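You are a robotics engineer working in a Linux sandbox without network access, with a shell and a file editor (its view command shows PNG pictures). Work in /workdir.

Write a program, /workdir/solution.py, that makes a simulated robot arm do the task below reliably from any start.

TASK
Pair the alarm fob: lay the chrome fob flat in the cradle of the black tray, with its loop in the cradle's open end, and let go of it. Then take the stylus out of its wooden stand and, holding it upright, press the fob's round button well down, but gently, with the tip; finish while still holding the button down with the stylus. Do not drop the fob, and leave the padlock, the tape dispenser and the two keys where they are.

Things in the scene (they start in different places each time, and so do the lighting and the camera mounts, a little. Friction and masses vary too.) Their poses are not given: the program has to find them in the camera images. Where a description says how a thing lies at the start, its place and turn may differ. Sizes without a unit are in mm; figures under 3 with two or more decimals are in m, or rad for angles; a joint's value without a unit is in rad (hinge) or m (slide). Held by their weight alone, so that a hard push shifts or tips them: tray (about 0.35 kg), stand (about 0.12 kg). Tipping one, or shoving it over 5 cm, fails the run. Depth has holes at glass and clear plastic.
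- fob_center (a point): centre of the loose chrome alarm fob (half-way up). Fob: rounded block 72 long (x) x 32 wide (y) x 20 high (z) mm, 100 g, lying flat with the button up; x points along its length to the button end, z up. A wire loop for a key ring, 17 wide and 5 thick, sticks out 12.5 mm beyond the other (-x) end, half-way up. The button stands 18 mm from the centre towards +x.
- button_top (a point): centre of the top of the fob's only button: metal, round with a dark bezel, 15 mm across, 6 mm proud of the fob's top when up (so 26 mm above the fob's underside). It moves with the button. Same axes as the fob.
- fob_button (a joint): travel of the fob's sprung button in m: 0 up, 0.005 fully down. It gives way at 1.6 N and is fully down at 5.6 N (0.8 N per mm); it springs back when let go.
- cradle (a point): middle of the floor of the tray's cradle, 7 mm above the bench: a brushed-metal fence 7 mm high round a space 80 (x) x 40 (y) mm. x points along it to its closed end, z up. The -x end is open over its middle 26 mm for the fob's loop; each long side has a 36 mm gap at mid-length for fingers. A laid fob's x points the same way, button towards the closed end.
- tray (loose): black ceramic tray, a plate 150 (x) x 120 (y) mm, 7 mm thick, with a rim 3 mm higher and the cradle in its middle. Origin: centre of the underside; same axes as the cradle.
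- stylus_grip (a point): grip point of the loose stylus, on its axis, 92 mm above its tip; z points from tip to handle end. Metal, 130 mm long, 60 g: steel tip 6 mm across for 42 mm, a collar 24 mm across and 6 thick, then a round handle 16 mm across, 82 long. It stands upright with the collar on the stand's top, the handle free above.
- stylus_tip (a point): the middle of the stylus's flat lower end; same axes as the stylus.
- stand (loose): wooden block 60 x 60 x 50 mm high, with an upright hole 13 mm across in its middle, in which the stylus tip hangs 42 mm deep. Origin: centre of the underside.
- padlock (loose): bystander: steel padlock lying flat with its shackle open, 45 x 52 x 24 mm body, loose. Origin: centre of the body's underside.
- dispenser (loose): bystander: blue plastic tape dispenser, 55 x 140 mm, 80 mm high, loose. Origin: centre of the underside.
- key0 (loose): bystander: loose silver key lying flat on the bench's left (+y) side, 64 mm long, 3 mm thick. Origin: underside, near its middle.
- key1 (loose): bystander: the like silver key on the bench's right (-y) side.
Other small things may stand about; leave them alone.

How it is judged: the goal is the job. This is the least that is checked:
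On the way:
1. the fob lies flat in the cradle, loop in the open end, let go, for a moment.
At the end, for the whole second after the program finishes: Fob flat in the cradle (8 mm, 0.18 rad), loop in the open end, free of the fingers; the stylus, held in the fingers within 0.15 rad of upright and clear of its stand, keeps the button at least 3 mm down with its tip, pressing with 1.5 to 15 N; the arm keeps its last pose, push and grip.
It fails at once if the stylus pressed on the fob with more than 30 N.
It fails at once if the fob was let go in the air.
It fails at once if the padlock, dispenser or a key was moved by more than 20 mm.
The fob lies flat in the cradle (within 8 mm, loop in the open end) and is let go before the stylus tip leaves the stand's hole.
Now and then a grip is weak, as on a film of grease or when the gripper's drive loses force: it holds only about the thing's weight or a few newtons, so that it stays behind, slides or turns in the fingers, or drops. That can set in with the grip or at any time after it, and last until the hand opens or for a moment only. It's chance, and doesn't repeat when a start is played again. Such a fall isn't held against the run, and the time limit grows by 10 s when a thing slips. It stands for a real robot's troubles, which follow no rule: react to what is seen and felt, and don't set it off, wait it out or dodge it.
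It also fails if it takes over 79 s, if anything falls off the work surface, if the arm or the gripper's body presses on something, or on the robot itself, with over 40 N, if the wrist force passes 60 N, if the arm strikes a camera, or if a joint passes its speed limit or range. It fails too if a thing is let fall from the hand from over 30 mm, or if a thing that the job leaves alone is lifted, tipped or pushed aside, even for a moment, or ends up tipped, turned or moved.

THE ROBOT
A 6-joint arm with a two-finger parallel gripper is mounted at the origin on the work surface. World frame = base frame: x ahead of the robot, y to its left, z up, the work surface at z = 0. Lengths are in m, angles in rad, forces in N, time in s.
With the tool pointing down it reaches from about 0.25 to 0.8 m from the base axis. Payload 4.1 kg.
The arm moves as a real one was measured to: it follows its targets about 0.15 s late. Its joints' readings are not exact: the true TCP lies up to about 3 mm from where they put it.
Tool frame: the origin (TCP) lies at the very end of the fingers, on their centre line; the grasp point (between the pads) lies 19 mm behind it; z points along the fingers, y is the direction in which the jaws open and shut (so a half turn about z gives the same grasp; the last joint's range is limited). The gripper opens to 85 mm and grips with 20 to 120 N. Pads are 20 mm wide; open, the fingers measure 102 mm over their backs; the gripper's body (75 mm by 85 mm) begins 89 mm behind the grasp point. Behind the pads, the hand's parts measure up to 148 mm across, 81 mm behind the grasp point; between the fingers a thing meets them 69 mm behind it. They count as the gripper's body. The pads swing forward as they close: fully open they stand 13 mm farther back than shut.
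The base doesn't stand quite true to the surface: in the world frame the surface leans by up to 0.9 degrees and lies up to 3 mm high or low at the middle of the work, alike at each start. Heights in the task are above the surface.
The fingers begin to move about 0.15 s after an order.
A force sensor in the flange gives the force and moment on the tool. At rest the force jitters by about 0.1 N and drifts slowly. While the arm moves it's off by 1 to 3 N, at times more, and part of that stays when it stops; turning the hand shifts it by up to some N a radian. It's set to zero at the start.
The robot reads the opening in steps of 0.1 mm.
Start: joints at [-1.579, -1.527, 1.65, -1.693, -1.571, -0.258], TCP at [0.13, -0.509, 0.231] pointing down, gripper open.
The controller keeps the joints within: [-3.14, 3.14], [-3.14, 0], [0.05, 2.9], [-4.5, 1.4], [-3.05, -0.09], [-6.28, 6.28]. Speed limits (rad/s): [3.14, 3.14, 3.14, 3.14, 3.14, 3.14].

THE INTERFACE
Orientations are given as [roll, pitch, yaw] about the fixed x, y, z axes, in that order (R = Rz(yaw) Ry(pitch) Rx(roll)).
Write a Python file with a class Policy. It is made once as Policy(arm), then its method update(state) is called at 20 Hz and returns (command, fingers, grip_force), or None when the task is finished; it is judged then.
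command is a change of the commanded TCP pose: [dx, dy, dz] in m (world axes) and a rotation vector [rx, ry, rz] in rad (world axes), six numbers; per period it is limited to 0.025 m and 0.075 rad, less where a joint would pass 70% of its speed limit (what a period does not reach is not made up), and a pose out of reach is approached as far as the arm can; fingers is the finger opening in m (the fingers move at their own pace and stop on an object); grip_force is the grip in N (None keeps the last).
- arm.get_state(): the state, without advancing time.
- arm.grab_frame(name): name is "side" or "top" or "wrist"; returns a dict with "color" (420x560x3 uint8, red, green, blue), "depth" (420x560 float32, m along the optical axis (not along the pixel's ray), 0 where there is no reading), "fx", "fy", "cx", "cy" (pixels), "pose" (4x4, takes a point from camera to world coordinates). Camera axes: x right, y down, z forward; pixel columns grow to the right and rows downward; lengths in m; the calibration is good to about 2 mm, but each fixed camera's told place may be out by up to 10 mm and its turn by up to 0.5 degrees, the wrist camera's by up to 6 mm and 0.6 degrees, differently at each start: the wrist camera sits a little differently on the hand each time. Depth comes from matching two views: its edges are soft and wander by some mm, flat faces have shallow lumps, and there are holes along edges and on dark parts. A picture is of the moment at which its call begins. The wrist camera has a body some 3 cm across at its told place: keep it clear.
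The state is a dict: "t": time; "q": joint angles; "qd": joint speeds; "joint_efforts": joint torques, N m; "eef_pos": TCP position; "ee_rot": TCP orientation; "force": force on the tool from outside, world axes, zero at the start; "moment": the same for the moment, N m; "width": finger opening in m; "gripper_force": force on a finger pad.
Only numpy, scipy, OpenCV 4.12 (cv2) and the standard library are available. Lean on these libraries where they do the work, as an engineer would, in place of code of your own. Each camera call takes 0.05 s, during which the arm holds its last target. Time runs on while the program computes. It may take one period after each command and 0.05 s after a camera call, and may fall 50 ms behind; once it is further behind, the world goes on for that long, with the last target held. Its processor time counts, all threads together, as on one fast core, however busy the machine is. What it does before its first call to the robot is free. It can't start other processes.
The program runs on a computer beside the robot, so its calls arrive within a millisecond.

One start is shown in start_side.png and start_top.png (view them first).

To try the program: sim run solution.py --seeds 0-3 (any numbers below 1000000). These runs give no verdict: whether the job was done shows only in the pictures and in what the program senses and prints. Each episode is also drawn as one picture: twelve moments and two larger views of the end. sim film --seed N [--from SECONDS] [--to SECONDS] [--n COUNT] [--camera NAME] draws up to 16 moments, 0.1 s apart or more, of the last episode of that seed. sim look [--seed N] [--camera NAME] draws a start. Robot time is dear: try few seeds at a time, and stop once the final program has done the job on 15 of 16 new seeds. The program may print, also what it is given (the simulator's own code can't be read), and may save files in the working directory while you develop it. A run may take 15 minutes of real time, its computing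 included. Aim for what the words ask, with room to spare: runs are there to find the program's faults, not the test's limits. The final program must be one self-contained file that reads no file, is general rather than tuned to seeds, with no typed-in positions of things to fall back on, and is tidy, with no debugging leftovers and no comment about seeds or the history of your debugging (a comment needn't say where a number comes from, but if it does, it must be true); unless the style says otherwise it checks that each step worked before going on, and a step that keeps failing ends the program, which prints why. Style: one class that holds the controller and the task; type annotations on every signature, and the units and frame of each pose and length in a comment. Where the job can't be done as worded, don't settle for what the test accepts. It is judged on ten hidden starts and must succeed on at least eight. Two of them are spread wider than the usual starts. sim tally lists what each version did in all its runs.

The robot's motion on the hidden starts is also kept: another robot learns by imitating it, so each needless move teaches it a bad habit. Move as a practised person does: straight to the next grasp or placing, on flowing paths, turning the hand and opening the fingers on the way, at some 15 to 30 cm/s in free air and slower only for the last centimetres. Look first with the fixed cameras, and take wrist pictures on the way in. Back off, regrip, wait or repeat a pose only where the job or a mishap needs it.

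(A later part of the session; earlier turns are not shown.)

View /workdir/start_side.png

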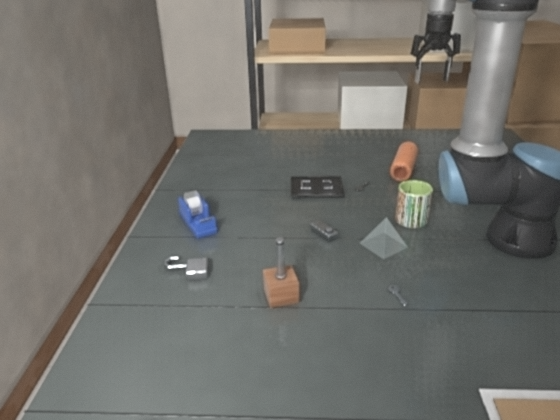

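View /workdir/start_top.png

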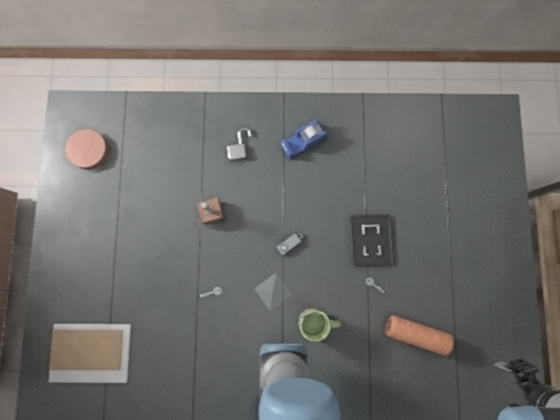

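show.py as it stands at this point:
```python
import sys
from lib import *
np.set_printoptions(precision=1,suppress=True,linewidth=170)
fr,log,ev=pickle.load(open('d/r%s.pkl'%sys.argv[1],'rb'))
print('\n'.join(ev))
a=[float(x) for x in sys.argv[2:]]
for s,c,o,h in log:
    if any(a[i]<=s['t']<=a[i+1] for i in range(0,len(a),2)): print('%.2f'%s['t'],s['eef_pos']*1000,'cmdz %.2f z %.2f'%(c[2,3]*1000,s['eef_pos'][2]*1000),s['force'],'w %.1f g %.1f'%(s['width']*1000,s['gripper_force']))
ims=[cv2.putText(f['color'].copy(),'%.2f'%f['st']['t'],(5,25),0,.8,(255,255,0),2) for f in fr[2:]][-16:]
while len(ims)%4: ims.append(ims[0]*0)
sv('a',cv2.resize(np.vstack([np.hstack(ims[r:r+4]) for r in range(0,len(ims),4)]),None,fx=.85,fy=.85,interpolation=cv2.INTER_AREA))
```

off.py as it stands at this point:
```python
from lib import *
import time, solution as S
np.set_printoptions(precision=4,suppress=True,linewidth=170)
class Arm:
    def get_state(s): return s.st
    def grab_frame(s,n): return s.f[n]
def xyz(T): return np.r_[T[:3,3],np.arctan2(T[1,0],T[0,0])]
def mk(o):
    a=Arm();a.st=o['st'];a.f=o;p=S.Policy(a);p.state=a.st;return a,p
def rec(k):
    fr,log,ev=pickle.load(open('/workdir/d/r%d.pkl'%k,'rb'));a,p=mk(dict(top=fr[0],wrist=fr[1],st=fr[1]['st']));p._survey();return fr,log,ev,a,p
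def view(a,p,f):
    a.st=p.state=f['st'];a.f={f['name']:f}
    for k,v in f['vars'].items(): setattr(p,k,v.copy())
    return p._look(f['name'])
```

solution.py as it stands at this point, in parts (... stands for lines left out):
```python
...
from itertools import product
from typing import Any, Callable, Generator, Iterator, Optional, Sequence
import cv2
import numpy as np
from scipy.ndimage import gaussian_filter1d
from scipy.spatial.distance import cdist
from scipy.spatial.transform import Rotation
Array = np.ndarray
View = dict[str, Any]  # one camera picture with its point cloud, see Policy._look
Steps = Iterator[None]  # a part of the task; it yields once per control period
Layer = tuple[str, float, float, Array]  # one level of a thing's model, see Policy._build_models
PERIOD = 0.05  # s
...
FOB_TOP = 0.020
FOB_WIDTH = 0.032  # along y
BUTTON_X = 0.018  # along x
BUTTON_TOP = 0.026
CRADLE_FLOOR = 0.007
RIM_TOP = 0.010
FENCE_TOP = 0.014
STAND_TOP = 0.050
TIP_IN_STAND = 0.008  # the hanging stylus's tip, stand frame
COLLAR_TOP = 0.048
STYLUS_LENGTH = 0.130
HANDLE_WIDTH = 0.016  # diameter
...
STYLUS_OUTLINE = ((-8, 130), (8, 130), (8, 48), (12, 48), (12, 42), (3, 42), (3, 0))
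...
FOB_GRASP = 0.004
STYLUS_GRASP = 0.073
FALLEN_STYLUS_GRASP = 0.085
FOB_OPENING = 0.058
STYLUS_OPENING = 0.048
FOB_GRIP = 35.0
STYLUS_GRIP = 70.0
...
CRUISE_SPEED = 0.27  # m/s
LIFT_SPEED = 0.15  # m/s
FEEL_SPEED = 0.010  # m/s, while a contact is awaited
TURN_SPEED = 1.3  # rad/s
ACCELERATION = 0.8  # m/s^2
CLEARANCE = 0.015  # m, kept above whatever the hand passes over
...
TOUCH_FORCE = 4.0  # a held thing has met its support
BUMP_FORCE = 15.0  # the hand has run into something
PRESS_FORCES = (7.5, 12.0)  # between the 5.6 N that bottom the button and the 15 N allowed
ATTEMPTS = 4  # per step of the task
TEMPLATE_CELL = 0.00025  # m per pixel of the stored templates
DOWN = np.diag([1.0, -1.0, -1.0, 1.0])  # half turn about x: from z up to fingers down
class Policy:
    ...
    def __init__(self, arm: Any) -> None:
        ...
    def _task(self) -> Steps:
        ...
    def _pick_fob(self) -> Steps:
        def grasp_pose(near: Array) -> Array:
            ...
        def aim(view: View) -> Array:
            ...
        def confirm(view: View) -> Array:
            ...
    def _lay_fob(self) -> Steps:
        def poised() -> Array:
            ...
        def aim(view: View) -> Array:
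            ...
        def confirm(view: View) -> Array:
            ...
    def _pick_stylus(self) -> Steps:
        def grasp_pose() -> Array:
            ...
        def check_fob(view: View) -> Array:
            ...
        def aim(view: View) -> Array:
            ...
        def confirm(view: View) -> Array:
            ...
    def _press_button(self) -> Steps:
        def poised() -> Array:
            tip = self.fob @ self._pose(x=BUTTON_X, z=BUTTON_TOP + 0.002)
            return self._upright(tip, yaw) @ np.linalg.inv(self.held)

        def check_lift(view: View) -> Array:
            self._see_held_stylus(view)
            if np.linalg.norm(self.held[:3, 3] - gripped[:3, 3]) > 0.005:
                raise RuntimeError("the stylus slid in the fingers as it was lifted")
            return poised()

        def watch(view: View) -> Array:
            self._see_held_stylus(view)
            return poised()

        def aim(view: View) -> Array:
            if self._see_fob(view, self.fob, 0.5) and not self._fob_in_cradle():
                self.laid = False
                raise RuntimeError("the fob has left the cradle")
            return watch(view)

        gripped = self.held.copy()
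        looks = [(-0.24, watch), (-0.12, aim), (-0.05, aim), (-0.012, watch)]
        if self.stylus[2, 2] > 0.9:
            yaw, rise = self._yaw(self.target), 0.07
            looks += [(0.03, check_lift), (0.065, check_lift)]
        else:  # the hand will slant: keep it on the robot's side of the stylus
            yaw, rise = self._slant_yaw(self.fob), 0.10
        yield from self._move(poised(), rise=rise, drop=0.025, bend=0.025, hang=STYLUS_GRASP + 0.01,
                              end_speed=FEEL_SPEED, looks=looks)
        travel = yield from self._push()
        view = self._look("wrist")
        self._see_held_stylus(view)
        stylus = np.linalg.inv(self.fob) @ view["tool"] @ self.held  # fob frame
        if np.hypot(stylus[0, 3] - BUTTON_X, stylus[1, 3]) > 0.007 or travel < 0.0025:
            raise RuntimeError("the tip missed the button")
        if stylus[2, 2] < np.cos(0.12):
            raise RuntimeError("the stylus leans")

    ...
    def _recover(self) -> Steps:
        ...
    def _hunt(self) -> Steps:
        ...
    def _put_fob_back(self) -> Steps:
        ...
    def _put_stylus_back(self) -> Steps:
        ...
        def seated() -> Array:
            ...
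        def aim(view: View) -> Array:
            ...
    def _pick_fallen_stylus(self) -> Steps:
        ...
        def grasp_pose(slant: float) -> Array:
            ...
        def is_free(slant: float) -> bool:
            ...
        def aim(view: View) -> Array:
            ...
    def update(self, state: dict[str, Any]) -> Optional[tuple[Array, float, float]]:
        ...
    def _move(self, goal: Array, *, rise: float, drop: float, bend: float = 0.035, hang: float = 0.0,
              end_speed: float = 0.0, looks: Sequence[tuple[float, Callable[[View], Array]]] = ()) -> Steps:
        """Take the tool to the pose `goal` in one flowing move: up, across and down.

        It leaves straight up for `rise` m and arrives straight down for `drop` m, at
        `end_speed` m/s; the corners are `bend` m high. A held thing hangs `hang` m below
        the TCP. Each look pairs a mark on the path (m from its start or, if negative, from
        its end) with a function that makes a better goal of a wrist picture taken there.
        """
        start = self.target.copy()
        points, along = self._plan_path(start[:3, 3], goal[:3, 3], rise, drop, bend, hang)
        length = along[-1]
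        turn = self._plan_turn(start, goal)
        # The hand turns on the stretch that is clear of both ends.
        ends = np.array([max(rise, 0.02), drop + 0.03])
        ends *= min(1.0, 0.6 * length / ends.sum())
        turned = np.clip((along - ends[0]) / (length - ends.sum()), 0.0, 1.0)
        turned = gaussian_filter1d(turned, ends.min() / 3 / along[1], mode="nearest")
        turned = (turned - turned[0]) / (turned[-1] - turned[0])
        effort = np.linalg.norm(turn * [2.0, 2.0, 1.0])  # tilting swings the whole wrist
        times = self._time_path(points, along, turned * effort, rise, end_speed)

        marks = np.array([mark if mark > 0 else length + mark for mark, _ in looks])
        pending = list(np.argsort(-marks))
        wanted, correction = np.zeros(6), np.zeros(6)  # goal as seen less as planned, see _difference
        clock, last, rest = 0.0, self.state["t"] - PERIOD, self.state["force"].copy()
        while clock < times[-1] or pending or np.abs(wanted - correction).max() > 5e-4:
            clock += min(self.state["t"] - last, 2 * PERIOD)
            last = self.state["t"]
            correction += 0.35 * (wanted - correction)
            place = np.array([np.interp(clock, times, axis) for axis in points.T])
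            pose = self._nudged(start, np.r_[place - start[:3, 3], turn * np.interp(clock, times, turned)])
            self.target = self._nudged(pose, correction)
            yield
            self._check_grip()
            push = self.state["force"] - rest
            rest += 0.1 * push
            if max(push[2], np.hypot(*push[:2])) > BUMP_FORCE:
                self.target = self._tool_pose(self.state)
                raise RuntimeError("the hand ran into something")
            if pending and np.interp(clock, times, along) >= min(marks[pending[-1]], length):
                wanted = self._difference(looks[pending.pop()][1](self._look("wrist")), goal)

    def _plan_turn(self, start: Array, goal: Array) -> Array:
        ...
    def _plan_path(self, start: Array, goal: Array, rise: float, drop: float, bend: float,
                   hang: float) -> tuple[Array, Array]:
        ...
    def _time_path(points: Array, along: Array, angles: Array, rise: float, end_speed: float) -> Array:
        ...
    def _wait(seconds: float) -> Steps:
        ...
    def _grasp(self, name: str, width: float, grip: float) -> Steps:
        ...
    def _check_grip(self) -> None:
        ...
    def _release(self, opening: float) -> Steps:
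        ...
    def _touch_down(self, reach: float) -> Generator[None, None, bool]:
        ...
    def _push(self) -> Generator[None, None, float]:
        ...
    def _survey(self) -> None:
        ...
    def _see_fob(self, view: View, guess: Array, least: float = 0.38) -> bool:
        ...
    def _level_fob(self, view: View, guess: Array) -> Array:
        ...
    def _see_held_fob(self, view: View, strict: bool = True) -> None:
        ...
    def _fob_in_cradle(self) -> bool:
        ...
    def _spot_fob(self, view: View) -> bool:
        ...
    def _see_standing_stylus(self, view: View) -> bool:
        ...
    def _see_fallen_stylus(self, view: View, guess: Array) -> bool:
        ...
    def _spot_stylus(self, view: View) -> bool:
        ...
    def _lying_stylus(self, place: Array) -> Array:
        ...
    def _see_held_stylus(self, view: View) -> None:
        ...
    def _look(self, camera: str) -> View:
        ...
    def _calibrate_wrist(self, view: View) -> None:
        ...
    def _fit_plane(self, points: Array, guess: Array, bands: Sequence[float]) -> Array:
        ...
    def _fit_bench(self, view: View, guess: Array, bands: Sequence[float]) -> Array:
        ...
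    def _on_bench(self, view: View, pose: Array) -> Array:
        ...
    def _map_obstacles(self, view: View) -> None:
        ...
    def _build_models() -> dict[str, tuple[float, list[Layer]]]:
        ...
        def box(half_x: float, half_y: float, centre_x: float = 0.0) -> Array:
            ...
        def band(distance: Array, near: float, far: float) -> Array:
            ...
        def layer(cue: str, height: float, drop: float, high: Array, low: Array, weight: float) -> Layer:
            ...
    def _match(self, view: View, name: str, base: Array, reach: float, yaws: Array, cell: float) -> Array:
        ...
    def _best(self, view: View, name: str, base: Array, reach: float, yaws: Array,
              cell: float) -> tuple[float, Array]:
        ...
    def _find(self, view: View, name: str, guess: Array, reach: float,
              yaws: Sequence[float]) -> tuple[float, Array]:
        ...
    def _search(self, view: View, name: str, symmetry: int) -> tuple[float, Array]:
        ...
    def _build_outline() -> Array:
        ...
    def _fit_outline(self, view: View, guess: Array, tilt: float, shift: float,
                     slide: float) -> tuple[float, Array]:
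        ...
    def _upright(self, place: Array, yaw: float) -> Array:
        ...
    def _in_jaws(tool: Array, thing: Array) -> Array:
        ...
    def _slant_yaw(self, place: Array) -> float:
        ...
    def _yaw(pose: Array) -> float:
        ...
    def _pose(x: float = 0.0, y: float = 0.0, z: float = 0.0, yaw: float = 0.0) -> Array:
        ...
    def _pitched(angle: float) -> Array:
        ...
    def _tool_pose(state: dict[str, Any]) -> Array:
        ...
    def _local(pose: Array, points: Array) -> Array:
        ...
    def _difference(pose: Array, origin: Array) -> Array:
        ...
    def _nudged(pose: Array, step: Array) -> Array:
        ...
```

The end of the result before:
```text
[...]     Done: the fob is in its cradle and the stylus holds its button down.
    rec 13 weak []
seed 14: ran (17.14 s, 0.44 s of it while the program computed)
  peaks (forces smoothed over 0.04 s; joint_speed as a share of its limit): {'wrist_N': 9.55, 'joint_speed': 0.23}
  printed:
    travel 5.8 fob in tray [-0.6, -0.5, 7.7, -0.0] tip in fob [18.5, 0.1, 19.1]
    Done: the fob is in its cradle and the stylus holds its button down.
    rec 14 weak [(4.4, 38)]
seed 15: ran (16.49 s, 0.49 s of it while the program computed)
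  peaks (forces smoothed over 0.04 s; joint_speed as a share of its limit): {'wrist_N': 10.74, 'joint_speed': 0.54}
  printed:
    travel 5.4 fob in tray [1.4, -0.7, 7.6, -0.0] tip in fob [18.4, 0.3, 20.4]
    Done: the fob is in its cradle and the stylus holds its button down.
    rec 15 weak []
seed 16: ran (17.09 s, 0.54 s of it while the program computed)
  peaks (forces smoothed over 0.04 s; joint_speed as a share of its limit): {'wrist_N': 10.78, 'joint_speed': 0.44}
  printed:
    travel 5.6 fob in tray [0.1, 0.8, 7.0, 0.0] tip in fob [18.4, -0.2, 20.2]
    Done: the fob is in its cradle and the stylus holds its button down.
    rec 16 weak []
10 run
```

```bash
cd /workdir; python3 show.py 7 4.2 7.6 | cut -c1-110; python3 show.py 10 9.8 10.8 | cut -c1-110; python3 - <<'E'
from off import *
# speed and height profiles
import cv2
im=np.full((1200,1800,3),255,'u1')
for r,k in enumerate((8,9,11,14)):
    fr,log,ev=pickle.load(open('d/r%d.pkl'%k,'rb'));t=np.array([l[0]['t'] for l in log]);P=np.array([l[0]['eef_pos'] for l in log]);v=np.linalg.norm(np.diff(P,axis=0),axis=1)/np.diff(t)
    y=np.unwrap([l[0]['ee_rot'][2] for l in log])
    for a,c in((np.r_[0,v]*800,(255,0,0)),(P[:,2]*1000,(0,0,255)),(y*25+150,(0,150,0))): cv2.polylines(im,[np.c_[t*100,r*300+295-a].astype('i4')],0,c)
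sv('b',im)
E
```

View /workdir/pics/b.png

```text
0.00 search False tray 0.42 [469.2, -222.1, -4.8, 19.3]
0.00 search False stand 0.62 [580.7, 187.9, -7.3, 75.0]
0.00 search False fob 0.43 [606.4, 46.5, -7.2, -94.3]
3.32 fob 0.64 [604.6, 46.7, 0.9, -90.9]
3.68 fob 0.69 [604.7, 46.7, 0.7, -90.9]
6.28 fob 0.48 [512.2, -135.9, 40.0, -8.9]
6.28 cradle 0.69 [472.3, -222.4, 4.2, 19.3]
6.58 fob 0.48 [491.1, -182.0, 44.6, 10.7]
6.58 cradle 0.37 [471.6, -222.6, 4.3, 20.4]
6.83 fob 0.47 [475.7, -218.0, 35.7, 18.8]
6.83 cradle 0.36 [471.4, -221.9, 4.1, 19.3]
8.13 fob 0.72 [471.6, -221.9, 10.8, 19.3]
9.68 stylus 0.64 [578.0, 190.0, 0.0, 75.0]
10.03 stylus 0.62 [578.9, 190.5, -0.0, 75.0]
11.48 outline 0.89 tool xz 0.0 74.5 pitch -0.001
11.73 outline 1.23 tool xz -0.3 74.1 pitch -0.001
12.63 outline 1.06 tool xz -0.6 73.7 pitch -0.011
13.08 fob 0.76 [472.0, -220.9, 11.0, 19.3]
13.08 outline 1.37 tool xz -0.9 73.7 pitch -0.011
13.38 fob 0.71 [471.3, -221.2, 11.6, 19.3]
13.38 outline 1.16 tool xz 0.4 74.5 pitch 0.004
13.63 outline 1.30 tool xz 0.4 74.1 pitch 0.004
15.48 outline 1.21 tool xz -0.2 73.7 pitch -0.006
4.23 [604.7  46.6   9.6] cmdz 4.80 z 9.61 [-0.2  0.8  0.3] w 58.0 g 0.0
4.28 [604.7  46.6   7.9] cmdz 4.49 z 7.92 [-0.1  0.6  0.1] w 58.0 g 0.0
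4.33 [604.7  46.6   6.7] cmdz 4.49 z 6.68 [-0.3  0.8  0.5] w 58.0 g 0.0
4.38 [604.7  46.6   5.8] cmdz 4.49 z 5.77 [0.1 0.2 0.1] w 58.0 g 0.0
4.43 [604.7  46.6   5.2] cmdz 4.49 z 5.17 [ 0.2 -0.1  0.1] w 58.0 g 0.0
4.48 [604.7  46.6   4.8] cmdz 4.49 z 4.85 [0.  0.1 0.5] w 58.0 g 0.0
4.53 [604.7  46.6   4.7] cmdz 4.49 z 4.67 [-0.2 -0.1  0.1] w 52.0 g 0.0
4.58 [604.7  46.6   4.6] cmdz 4.49 z 4.58 [-0.1  0.2  0.3] w 44.5 g 0.0
4.63 [604.7  46.6   4.6] cmdz 4.49 z 4.55 [-0.   0.2  0.3] w 37.1 g 0.0
4.68 [604.8  46.6   4.6] cmdz 4.49 z 4.64 [-3.6  0.4 11.7] w 30.0 g 29.8
4.73 [605.   46.6   4.9] cmdz 4.49 z 4.89 [0.1 0.2 4.8] w 29.5 g 38.2
4.78 [605.   46.6   4.9] cmdz 5.91 z 4.89 [-0.5  0.3  4.1] w 29.5 g 38.2
4.83 [605.   46.6   4.9] cmdz 8.50 z 4.90 [-0.2  0.4  4.1] w 29.5 g 38.1
4.88 [604.9  46.6   5. ] cmdz 13.52 z 5.00 [-0.3  0.5 -1.5] w 29.5 g 37.7
4.93 [604.6  46.6   5.7] cmdz 20.43 z 5.65 [-0.   0.4 -1.9] w 29.5 g 37.7
4.98 [604.5  46.7   7.6] cmdz 27.47 z 7.58 [-0.3  0.8 -2.6] w 29.5 g 37.7
5.03 [604.4  46.6  11.1] cmdz 32.45 z 11.13 [-0.8 -0.6 -2.2] w 29.5 g 37.7
5.08 [604.4  46.4  16.1] cmdz 36.30 z 16.14 [ 0.4  0.6 -2.3] w 29.5 g 37.7
5.13 [604.1  45.6  21.8] cmdz 39.13 z 21.80 [-0.4  1.  -2. ] w 29.5 g 37.7
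5.18 [602.9  43.   27.2] cmdz 41.10 z 27.15 [-0.2  2.2 -1.7] w 29.5 g 37.7
5.23 [600.7  38.5  31.7] cmdz 42.58 z 31.67 [ 0.   0.9 -1.2] w 29.5 g 37.7
5.28 [597.7  32.3  35.4] cmdz 43.68 z 35.40 [-0.2  0.2 -0.8] w 29.5 g 37.7
5.33 [594.1  25.   38.2] cmdz 44.53 z 38.24 [ 1.  -0.1 -0.8] w 29.5 g 37.7
5.38 [590.2  17.2  40.4] cmdz 45.19 z 40.41 [ 1.   0.1 -1.7] w 29.5 g 37.7
5.43 [586.   9.  42.] cmdz 45.69 z 42.04 [ 0.2  0.5 -2.2] w 29.5 g 37.7
5.48 [581.9   0.7  43.3] cmdz 46.05 z 43.30 [ 0.1  0.2 -1.1] w 29.5 g 37.7
5.53 [577.6  -7.8  44.2] cmdz 46.30 z 44.23 [ 0.1 -0.  -1.5] w 29.5 g 37.7
5.58 [573.3 -16.3  45. ] cmdz 46.49 z 44.96 [-0.4  0.3 -1. ] w 29.5 g 37.7
5.63 [569.  -24.8  45.5] cmdz 46.67 z 45.48 [ 0.4  0.2 -1.1] w 29.5 g 37.7
5.68 [564.7 -33.3  45.9] cmdz 46.85 z 45.87 [ 0.5 -0.8 -1. ] w 29.5 g 37.7
5.73 [560.4 -41.8  46.2] cmdz 47.03 z 46.16 [ 0.2 -0.  -1. ] w 29.5 g 37.7
5.78 [556.1 -50.4  46.4] cmdz 47.21 z 46.40 [ 0.5 -0.5 -2. ] w 29.5 g 37.7
5.83 [551.8 -58.9  46.6] cmdz 47.38 z 46.61 [ 0.7 -1.6 -1.2] w 29.5 g 37.7
5.88 [547.5 -67.5  46.8] cmdz 47.56 z 46.83 [ 0.2  0.1 -1.5] w 29.5 g 37.7
5.93 [543.2 -76.1  47. ] cmdz 47.74 z 46.99 [ 0.3 -0.5 -0.5] w 29.5 g 37.7
5.98 [538.9 -84.6  47.2] cmdz 47.92 z 47.17 [-0.4  0.1 -0.5] w 29.5 g 37.7
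6.03 [534.5 -93.2  47.4] cmdz 48.10 z 47.35 [ 0.7  0.1 -0.3] w 29.5 g 37.7
6.08 [ 530.2 -101.7   47.5] cmdz 48.26 z 47.55 [-0.  -0.8 -0.7] w 29.5 g 37.7
6.13 [ 525.9 -110.3   47.7] cmdz 48.37 z 47.72 [-0.  -2.2 -1.9] w 29.5 g 37.7
6.18 [ 521.6 -118.8   47.9] cmdz 48.37 z 47.89 [-0.3 -2.7 -1.8] w 29.5 g 37.6
6.23 [ 517.3 -127.4   48.1] cmdz 48.23 z 48.05 [ 0.4 -2.4 -1.2] w 30.8 g 20.5
6.28 [ 513.  -135.9   48.2] cmdz 52.41 z 48.19 [ 0.9 -3.2 -2.2] w 29.9 g 25.1
6.38 [ 505.2 -151.4   48.2] cmdz 53.35 z 48.22 [ 0.7 -3.  -1.9] w 29.0 g 42.3
6.43 [ 502.3 -157.3   48.9] cmdz 54.20 z 48.93 [ 0.5 -2.  -1.1] w 29.0 g 42.3
6.48 [ 499.4 -164.1   50.4] cmdz 53.98 z 50.39 [ 1.6 -1.4 -1.1] w 29.0 g 42.3
6.53 [ 496.  -172.2   51.8] cmdz 51.93 z 51.83 [ 1.4 -0.6 -1.4] w 29.0 g 42.3
6.58 [ 491.9 -181.8   52.9] cmdz 48.71 z 52.85 [ 1.1 -0.5 -1.4] w 29.0 g 42.3
6.68 [ 483.1 -201.2   52.6] cmdz 38.81 z 52.62 [ 2.  -4.2 -1.5] w 29.0 g 42.3
6.73 [ 480.  -207.8   51.6] cmdz 34.78 z 51.61 [ 1.1 -2.7 -0.2] w 29.0 g 42.3
6.78 [ 477.6 -213.3   48.7] cmdz 31.48 z 48.71 [ 1.3 -3.4  0.7] w 29.0 g 42.3
6.83 [ 475.6 -217.2   44. ] cmdz 28.73 z 44.02 [ 1.1 -2.9 -0.7] w 29.0 g 42.3
6.93 [ 473.6 -220.6   35.8] cmdz 24.58 z 35.77 [ 1.5 -3.  -1.1] w 29.0 g 42.3
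6.98 [ 473.3 -221.2   33.2] cmdz 23.03 z 33.19 [ 1.7 -2.2 -0.9] w 29.0 g 42.3
7.03 [ 473.1 -221.5   30.5] cmdz 22.10 z 30.49 [ 1.9 -2.6 -0.5] w 29.0 g 42.3
7.08 [ 472.9 -221.6   27.7] cmdz 21.17 z 27.68 [ 1.2 -2.7 -1.1] w 29.0 g 42.3
7.13 [ 472.6 -221.5   25.4] cmdz 21.05 z 25.38 [ 1.7 -2.5 -1.1] w 29.0 g 42.3
7.18 [ 472.5 -221.5   23.7] cmdz 20.55 z 23.71 [ 1.8 -2.2 -1.3] w 29.0 g 42.3
7.23 [ 472.4 -221.5   22.5] cmdz 20.05 z 22.47 [ 1.6 -2.7 -1. ] w 29.0 g 42.3
7.28 [ 472.3 -221.5   21.7] cmdz 19.55 z 21.66 [ 1.3 -2.9 -0.5] w 29.0 g 42.3
7.33 [ 472.3 -221.5   21. ] cmdz 19.05 z 21.03 [ 1.6 -2.4 -0.4] w 29.0 g 42.3
7.38 [ 472.3 -221.5   20.5] cmdz 18.55 z 20.48 [ 1.5 -2.2 -0.3] w 29.0 g 42.3
7.43 [ 472.3 -221.5   19.9] cmdz 18.05 z 19.95 [ 1.3 -2.6 -0.7] w 29.0 g 42.3
7.48 [ 472.3 -221.5   19.4] cmdz 17.55 z 19.44 [ 1.5 -2.1 -0.4] w 29.0 g 42.3
7.53 [ 472.5 -221.6   19.1] cmdz 19.12 z 19.12 [-0.  -1.2  9.9] w 29.0 g 43.2
7.58 [ 472.7 -221.8   19. ] cmdz 19.12 z 19.04 [-0.8 -0.7 14.4] w 29.0 g 43.6
0.00 search False tray 0.47 [580.0, 178.5, 3.1, -8.6]
0.00 search False stand 0.61 [531.4, -190.4, 7.0, -109.3]
0.00 search False fob 0.42 [580.0, -70.0, 5.4, -19.3]
2.88 fob 0.77 [578.6, -65.4, 0.5, -21.6]
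3.23 fob 0.79 [579.3, -65.2, 0.9, -21.6]
5.34 fob 0.48 [580.6, 77.6, 48.1, -12.9]
5.34 cradle 0.52 [577.5, 184.1, -2.0, -7.5]
5.59 fob 0.53 [580.0, 140.3, 45.8, -9.3]
5.59 cradle 0.40 [578.3, 184.5, -1.6, -7.5]
5.79 fob 0.50 [578.4, 177.0, 33.9, -7.7]
5.79 cradle 0.37 [578.0, 184.0, -1.3, -7.5]
6.94 fob 0.74 [577.5, 184.2, 6.0, -7.5]
8.39 stylus 0.62 [528.6, -188.7, 3.1, -109.3]
8.69 stylus 0.64 [528.6, -188.6, 2.5, -109.3]
10.19 outline 0.99 tool xz -1.2 72.8 pitch -0.010
10.44 outline 1.12 tool xz 1.0 72.8 pitch 0.010
11.24 outline 1.28 tool xz -0.2 72.8 pitch -0.000
11.69 fob 0.64 [576.7, 183.1, 5.9, -7.5]
11.69 fob 0.68 [576.5, 182.2, 4.7, -7.5]
11.69 outline 1.22 tool xz -0.6 72.8 pitch -0.005
12.03 fob 0.67 [576.6, 183.0, 4.6, -7.5]
12.03 outline 1.15 tool xz -0.2 72.8 pitch -0.000
12.32 outline 1.20 tool xz -0.6 72.8 pitch -0.005
14.93 outline 1.32 tool xz -0.1 64.8 pitch -0.000
9.84 [ 529.9 -187.3   83.6] cmdz 83.45 z 83.61 [5.7 0.7 3.2] w 13.8 g 69.5
9.89 [ 529.9 -187.3   83.6] cmdz 84.87 z 83.65 [5.8 0.6 2.7] w 13.8 g 69.1
9.94 [ 529.9 -187.3   83.6] cmdz 87.45 z 83.65 [6.2 0.4 2.3] w 13.8 g 69.1
9.99 [ 529.8 -187.2   83.8] cmdz 92.47 z 83.81 [ 5.8  0.3 -0.9] w 13.8 g 69.1
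10.04 [ 529.7 -187.1   84.6] cmdz 99.38 z 84.59 [ 5.7  0.5 -1.6] w 13.8 g 69.6
10.09 [ 529.6 -187.1   86.6] cmdz 106.88 z 86.57 [ 5.7  0.6 -1.4] w 14.7 g 33.8
10.14 [ 529.6 -187.    90.1] cmdz 114.38 z 90.14 [ 6.3  0.5 -1.2] w 14.9 g 27.4
10.19 [ 529.6 -187.1   95.3] cmdz 121.74 z 95.27 [ 5.6  0.3 -1.9] w 14.9 g 25.8
10.29 [ 530.  -187.3  107.1] cmdz 136.65 z 107.08 [5.9 1.  0.9] w 14.9 g 25.5
10.34 [ 529.9 -187.2  111.9] cmdz 144.09 z 111.87 [ 6.4  0.3 -2. ] w 14.9 g 25.5
10.39 [ 529.7 -187.1  118.5] cmdz 151.56 z 118.51 [ 6.1  1.8 -2.3] w 14.9 g 25.5
10.44 [ 529.9 -187.2  127.3] cmdz 159.01 z 127.26 [ 5.8  0.3 -0.8] w 14.9 g 25.5
10.54 [ 530.2 -187.4  142.9] cmdz 168.72 z 142.91 [5.5 0.7 0.1] w 14.9 g 25.5
10.59 [ 530.  -187.   148.3] cmdz 171.73 z 148.34 [ 5.6 -0.7 -1.2] w 14.9 g 25.5
10.64 [ 530.2 -184.7  154.5] cmdz 173.71 z 154.48 [ 5.5 -1.6 -0.8] w 14.9 g 25.4
10.69 [ 531.2 -179.4  161. ] cmdz 174.79 z 160.98 [ 5.1 -0.3  0.3] w 14.9 g 25.5
10.74 [ 532.7 -171.5  166.2] cmdz 175.15 z 166.17 [ 6.  -1.9  0.5] w 14.9 g 25.5
10.79 [ 534.5 -161.6  169.8] cmdz 175.02 z 169.81 [ 5.9 -1.1  0.2] w 14.9 g 25.5
```

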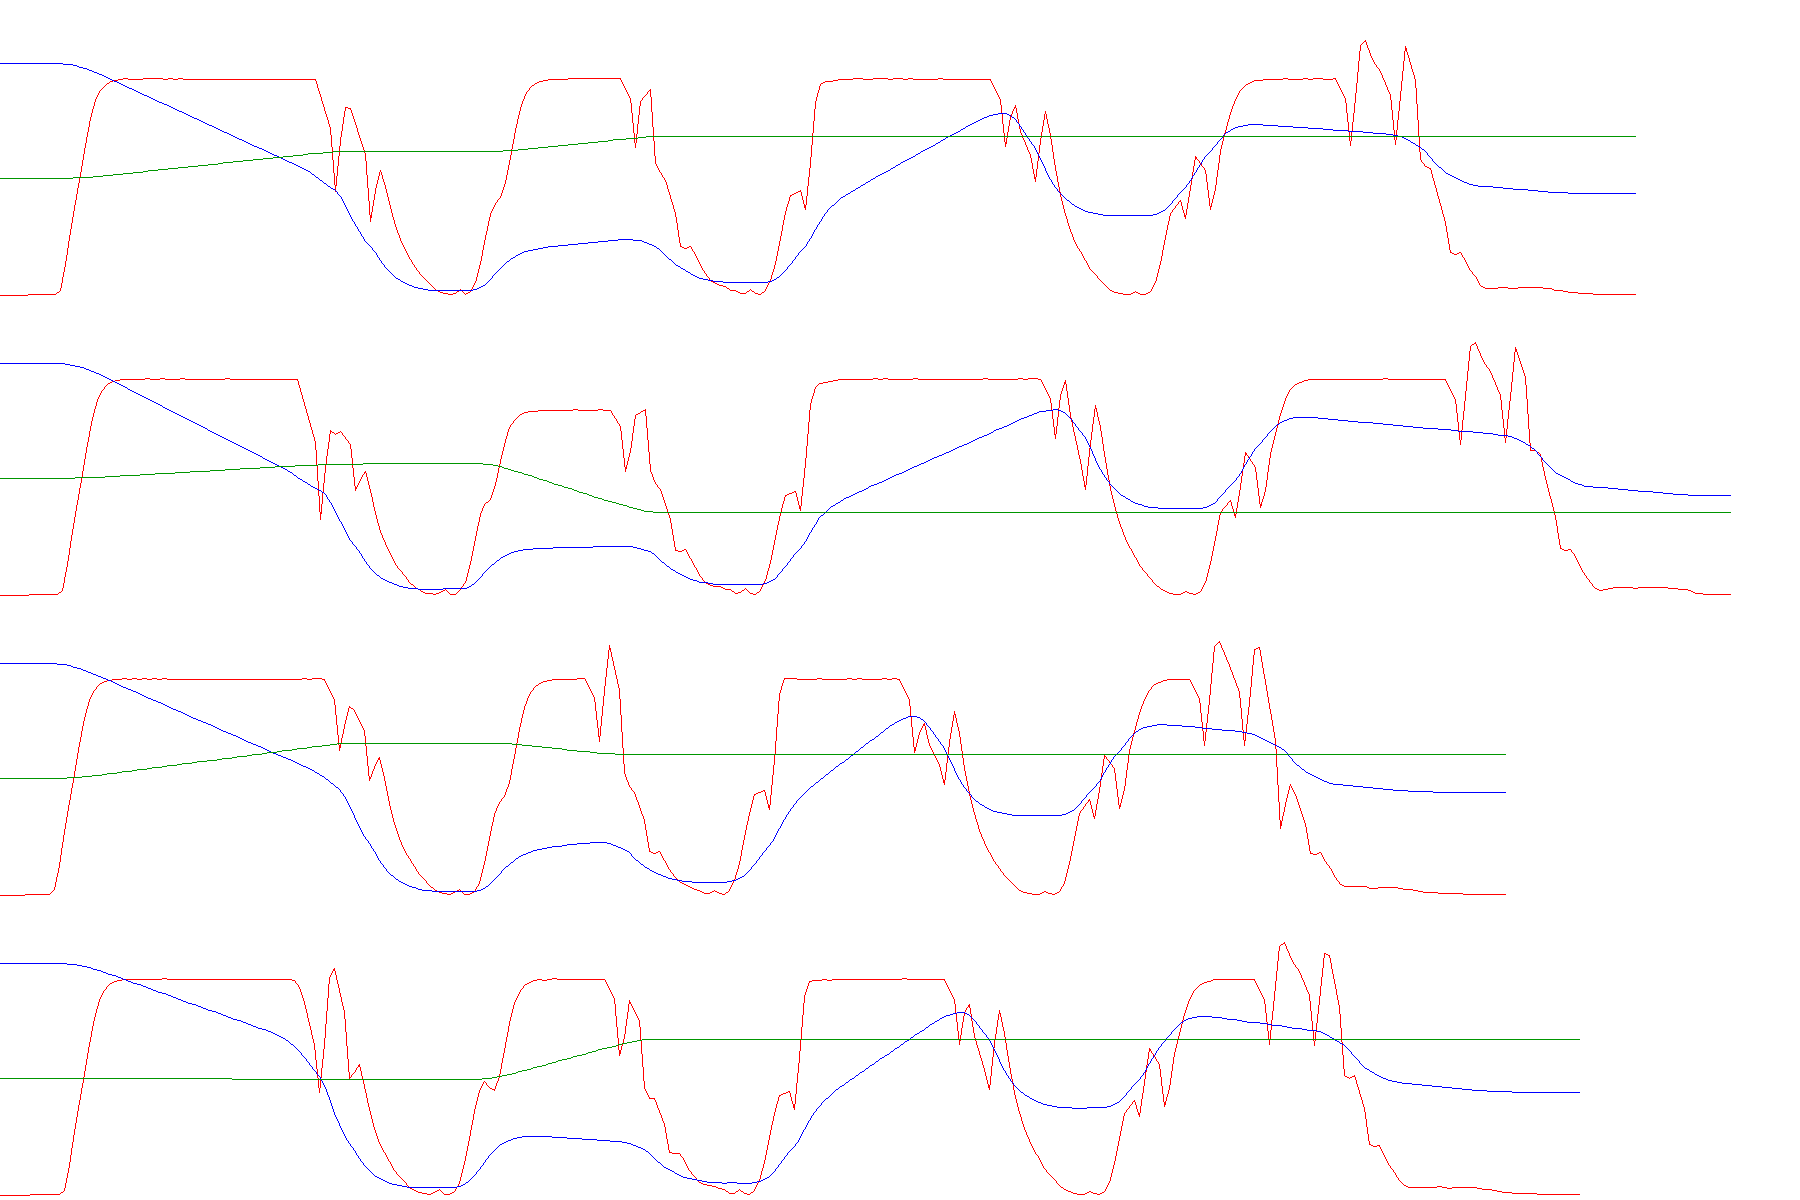

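```bash
cd /workdir; cat > ed.py <<'E'
s=open('/workdir/solution.py').read()
def rep(a,b):
    global s
    assert s.count(a)==1,(a,s.count(a)); s=s.replace(a,b)
def save(): open('/workdir/solution.py','w').write(s)
E
python3 - <<'E'
from ed import *
rep('''            correction += 0.35 * (wanted - correction)
            place = np.array([np.interp(clock, times, axis) for axis in points.T])
            pose = self._nudged(start, np.r_[place - start[:3, 3], turn * np.interp(clock, times, turned)])
''','''            correction += 0.35 * (wanted - correction)
            look_due = pending and np.interp(clock, times, along) >= min(marks[pending[-1]], length)
            # A picture holds the target for a period: make up half of that before, half after.
            moment = clock + (PERIOD / 2 if look_due else 0.0)
            place = np.array([np.interp(moment, times, axis) for axis in points.T])
            pose = self._nudged(start, np.r_[place - start[:3, 3], turn * np.interp(moment, times, turned)])
''')
rep('''            if pending and np.interp(clock, times, along) >= min(marks[pending[-1]], length):
''','''            if look_due:
''')
rep("looks = [(-0.24, watch), (-0.12, aim), (-0.05, aim), (-0.012, watch)]","looks = [(-0.12, aim), (-0.05, aim), (-0.012, watch)]")
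save()
E
cat > inj.sh <<'E'
#!/bin/bash
# name seed thing after dur opening
f=inj_$1.py; cp dev.py $f; cat >> $f <<EOF
Base=Policy
class Policy(Base):
    t0=None
    def update(s,st):
        r=super().update(st)
        if s.t0 is None and s.holding=='$3': s.t0=st['t']
        if r and s.t0 and $4<=st['t']-s.t0<$4+$5: return r[0],$6,r[2]
        return r
EOF
sim run $f --seeds $2 | grep -v '^1 run' > inj_$1.log; echo "== $*"; cat inj_$1.log
E
chmod +x inj.sh; ./inj.sh A 20 fob 0.7 0.2 0.04; ./inj.sh B 21 stylus 0.0 0.45 0.022; ./inj.sh C 22 stylus 1.2 0.25 0.024
```

```text
== A 20 fob 0.7 0.2 0.04
seed 20: ran (19.26 s, 0.51 s of it while the program computed)
  peaks (forces smoothed over 0.04 s; joint_speed as a share of its limit): {'wrist_N': 9.87, 'joint_speed': 0.53}
  printed:
    At 5.0 s the fob does not lie square in the fingers; trying again.
    At 5.4 s the fob slipped out of the fingers.
    travel 5.6 fob in tray [0.8, -0.6, 6.7, -0.0] tip in fob [18.4, -0.1, 20.7]
    Done: the fob is in its cradle and the stylus holds its button down.
    rec 17 weak [(7.8, 37)]
seed 20 drawn, picture: /workdir/pics/film_37_20.png
== B 21 stylus 0.0 0.45 0.022
seed 21: ran (18.65 s, 0.35 s of it while the program computed)
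  peaks (forces smoothed over 0.04 s; joint_speed as a share of its limit): {'wrist_N': 8.63, 'joint_speed': 0.37}
  printed:
    At 10.6 s the stylus slid in the fingers as it was lifted; trying again.
    travel 5.7 fob in tray [-0.2, -0.2, 7.1, 1.1] tip in fob [18.5, 0.3, 20.1]
    Done: the fob is in its cradle and the stylus holds its button down.
    rec 18 weak []
seed 21 drawn, picture: /workdir/pics/film_38_21.png
== C 22 stylus 1.2 0.25 0.024
seed 22: ran (23.85 s, 0.6 s of it while the program computed)
  peaks (forces smoothed over 0.04 s; joint_speed as a share of its limit): {'wrist_N': 8.09, 'joint_speed': 0.55}
  printed:
    At 12.9 s the stylus slipped out of the fingers; trying again.
    travel 5.7 fob in tray [0.2, -1.0, 5.5, 1.1] tip in fob [18.7, 0.3, 22.6]
    Done: the fob is in its cradle and the stylus holds its button down.
    rec 19 weak []
seed 22 drawn, picture: /workdir/pics/film_39_22.png
```

```bash
cd /workdir; python3 show.py 17; python3 show.py 18;python3 show.py 19; sim film --seed 22 --from 12 --to 23 --n 16; sim tally
```

View /workdir/pics/a.png

View /workdir/pics/film_39_22.png

```text
0.00 search False tray 0.47 [597.9, 110.5, 5.7, 25.7]
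0.00 search False stand 0.72 [478.5, -268.5, 13.3, -8.6]
0.00 search False fob 0.51 [456.4, -69.7, 10.5, 105.0]
2.54 fob 0.49 [458.4, -62.2, 2.1, 105.0]
2.89 fob 0.67 [459.0, -62.8, 1.9, 107.3]
4.99 fob 0.06 [544.5, 11.7, 49.9, 54.8]
5.84 search True fob 0.72 [531.8, 11.1, 0.7, 75.0]
5.84 fob 0.72 [531.7, 10.3, 0.7, 75.0]
5.84 cradle 0.41 [600.3, 119.1, -0.5, 28.0]
6.21 fob 0.72 [531.7, 10.3, 0.8, 75.0]
6.76 fob 0.66 [531.0, 10.5, 0.6, 75.0]
8.51 fob 0.43 [552.3, 43.3, 41.4, 55.4]
8.51 cradle 0.15 [599.6, 118.7, -0.5, 28.0]
8.81 fob 0.46 [578.8, 84.6, 45.3, 35.8]
8.81 cradle 0.26 [600.3, 119.1, -0.7, 28.0]
9.06 fob 0.45 [598.5, 116.1, 31.3, 28.4]
9.06 cradle 0.25 [599.6, 118.7, -0.7, 29.1]
10.46 fob 0.70 [600.4, 119.2, 6.3, 29.1]
11.96 stylus 0.61 [483.6, -265.4, 3.8, -8.6]
12.31 stylus 0.63 [482.9, -264.6, 3.6, -8.6]
13.81 outline 0.93 tool xz -1.2 72.8 pitch -0.015
14.06 outline 1.30 tool xz -1.5 72.8 pitch -0.015
15.46 fob 0.67 [600.1, 118.3, 6.3, 29.1]
15.46 outline 1.05 tool xz -1.9 72.8 pitch -0.020
15.71 fob 0.68 [600.9, 118.7, 6.0, 29.1]
15.71 outline 1.16 tool xz -0.7 72.8 pitch -0.010
16.01 outline 1.30 tool xz -1.0 73.2 pitch -0.010
17.91 outline 1.06 tool xz -0.1 72.8 pitch -0.005
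0.00 search False tray 0.46 [610.0, 170.0, 11.6, -23.6]
0.00 search False stand 0.75 [577.0, -145.0, 12.6, -171.4]
0.00 search False fob 0.50 [457.5, -97.8, 13.1, -169.3]
2.45 fob 0.68 [450.7, -109.3, 2.7, -171.6]
2.80 fob 0.66 [451.5, -109.0, 3.1, -171.6]
5.80 fob 0.41 [566.6, 93.2, 56.6, -54.5]
5.80 cradle 0.66 [601.9, 163.4, -0.4, -21.3]
6.15 fob 0.39 [586.1, 131.9, 49.0, -30.1]
6.15 cradle 0.44 [602.1, 164.1, -0.4, -21.3]
6.40 fob 0.43 [600.0, 161.0, 31.2, -21.8]
6.40 cradle 0.24 [601.2, 163.7, -0.4, -21.3]
7.60 fob 0.65 [602.5, 163.2, 6.6, -21.3]
8.80 stylus 0.52 [573.5, -154.4, 2.5, -171.4]
9.10 stylus 0.59 [573.6, -154.4, 2.6, -171.4]
10.60 outline 1.33 tool xz -0.2 85.3 pitch 0.001
11.05 outline 1.06 tool xz -0.2 107.7 pitch 0.001
11.55 stylus 0.53 [573.6, -154.3, 2.7, -171.4]
12.05 stylus 0.58 [573.5, -153.5, 2.6, -171.4]
13.55 outline 1.33 tool xz -0.2 72.9 pitch 0.001
13.80 outline 1.40 tool xz -0.1 73.7 pitch 0.006
14.85 fob 0.63 [601.4, 162.7, 6.6, -20.2]
14.85 outline 1.11 tool xz -0.2 73.3 pitch 0.001
15.10 fob 0.65 [601.7, 163.6, 6.7, -20.2]
15.10 outline 1.32 tool xz -0.1 72.9 pitch 0.006
15.40 outline 1.07 tool xz -0.5 73.7 pitch 0.001
17.30 outline 1.19 tool xz 1.3 73.3 pitch 0.016
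0.00 search False tray 0.46 [605.7, 327.1, 3.7, 19.3]
0.00 search False stand 0.67 [543.9, -238.9, 8.3, -139.3]
0.00 search False fob 0.56 [491.0, -131.8, 7.9, 165.0]
2.45 fob 0.72 [495.9, -129.1, 0.3, 165.0]
2.80 fob 0.70 [496.0, -129.1, 1.0, 165.0]
5.85 fob 0.39 [582.1, 229.6, 51.8, 43.6]
5.85 cradle 0.28 [606.3, 333.6, -4.3, 19.3]
6.10 fob 0.42 [594.4, 280.9, 48.0, 27.7]
6.10 cradle 0.30 [606.0, 334.3, -4.0, 20.4]
6.35 fob 0.44 [605.0, 328.1, 29.5, 20.3]
6.35 cradle 0.21 [606.1, 334.3, -3.5, 20.4]
7.50 fob 0.66 [606.0, 334.3, 3.9, 20.4]
9.65 stylus 0.64 [553.5, -242.9, 1.2, -139.3]
9.95 stylus 0.64 [553.1, -242.3, 0.9, -139.3]
11.45 outline 0.81 tool xz -1.3 72.0 pitch -0.005
11.70 outline 1.30 tool xz -1.2 71.6 pitch 0.000
13.75 stylus 0.00 [546.7, -200.9, 1.7, -139.3]
13.75 search True fallen stylus 0.88 [585.0, 13.5, -1.4, -98.6]
13.75 fallen stylus 0.92 [584.3, 13.7, -1.4, -97.4]
13.75 outline 1.50 tool xz 46.6 164.5 pitch 1.598
15.64 fallen stylus 0.88 [584.9, 12.4, 0.1, -98.6]
15.64 outline 1.65 tool xz 11.6 114.7 pitch 0.846
15.79 fallen stylus 0.92 [584.3, 12.5, 0.4, -98.5]
15.79 outline 1.79 tool xz 24.5 97.0 pitch 0.832
19.44 fob 0.37 [592.1, 326.1, 4.0, -159.6]
19.44 fob 0.38 [592.3, 328.0, 2.0, -159.6]
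19.44 outline 1.22 tool xz 62.0 58.1 pitch 0.806
20.03 fob 0.48 [607.0, 331.9, 3.9, 21.6]
20.03 fob 0.51 [606.6, 333.4, 1.5, 21.6]
20.03 outline 1.40 tool xz 62.1 58.6 pitch 0.806
20.40 outline 1.32 tool xz 61.9 58.2 pitch 0.811
22.50 outline 1.20 tool xz 63.0 57.1 pitch 0.826
picture: /workdir/pics/part_0_22.png
version 1, cap.py: 2 runs, on seeds 0-1; peak wrist force 0 N, highest fall 0 mm, largest shift of a thing to be left alone 0 mm
version 2, cap.py: 14 runs, on seeds 2-15; peak wrist force 0 N, highest fall 0 mm, largest shift of a thing to be left alone 0 mm
version 3, look.py: 3 runs, on seeds 0,5,14; peak wrist force 2 N, highest fall 0 mm, largest shift of a thing to be left alone 0 mm
version 4, dev.py: 1 runs, on seeds 0; peak wrist force 12 N, highest fall 0 mm, largest shift of a thing to be left alone 0 mm
version 5, dev.py: 6 runs, on seeds 1-6; peak wrist force 11 N, highest fall 0 mm, largest shift of a thing to be left alone 0 mm
version 6, dev.py: 10 runs, on seeds 7-16; peak wrist force 12 N, highest fall 0 mm, largest shift of a thing to be left alone 0 mm
version 7, inj_A.py: 1 runs, on seeds 20; peak wrist force 10 N, highest fall 23 mm, largest shift of a thing to be left alone 0 mm
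version 8, inj_B.py: 1 runs, on seeds 21; peak wrist force 9 N, highest fall 0 mm, largest shift of a thing to be left alone 0 mm
version 9, inj_C.py: 1 runs, on seeds 22; peak wrist force 8 N, highest fall 66 mm, largest shift of a thing to be left alone 0 mm
The program as it stands hasn't run.
```

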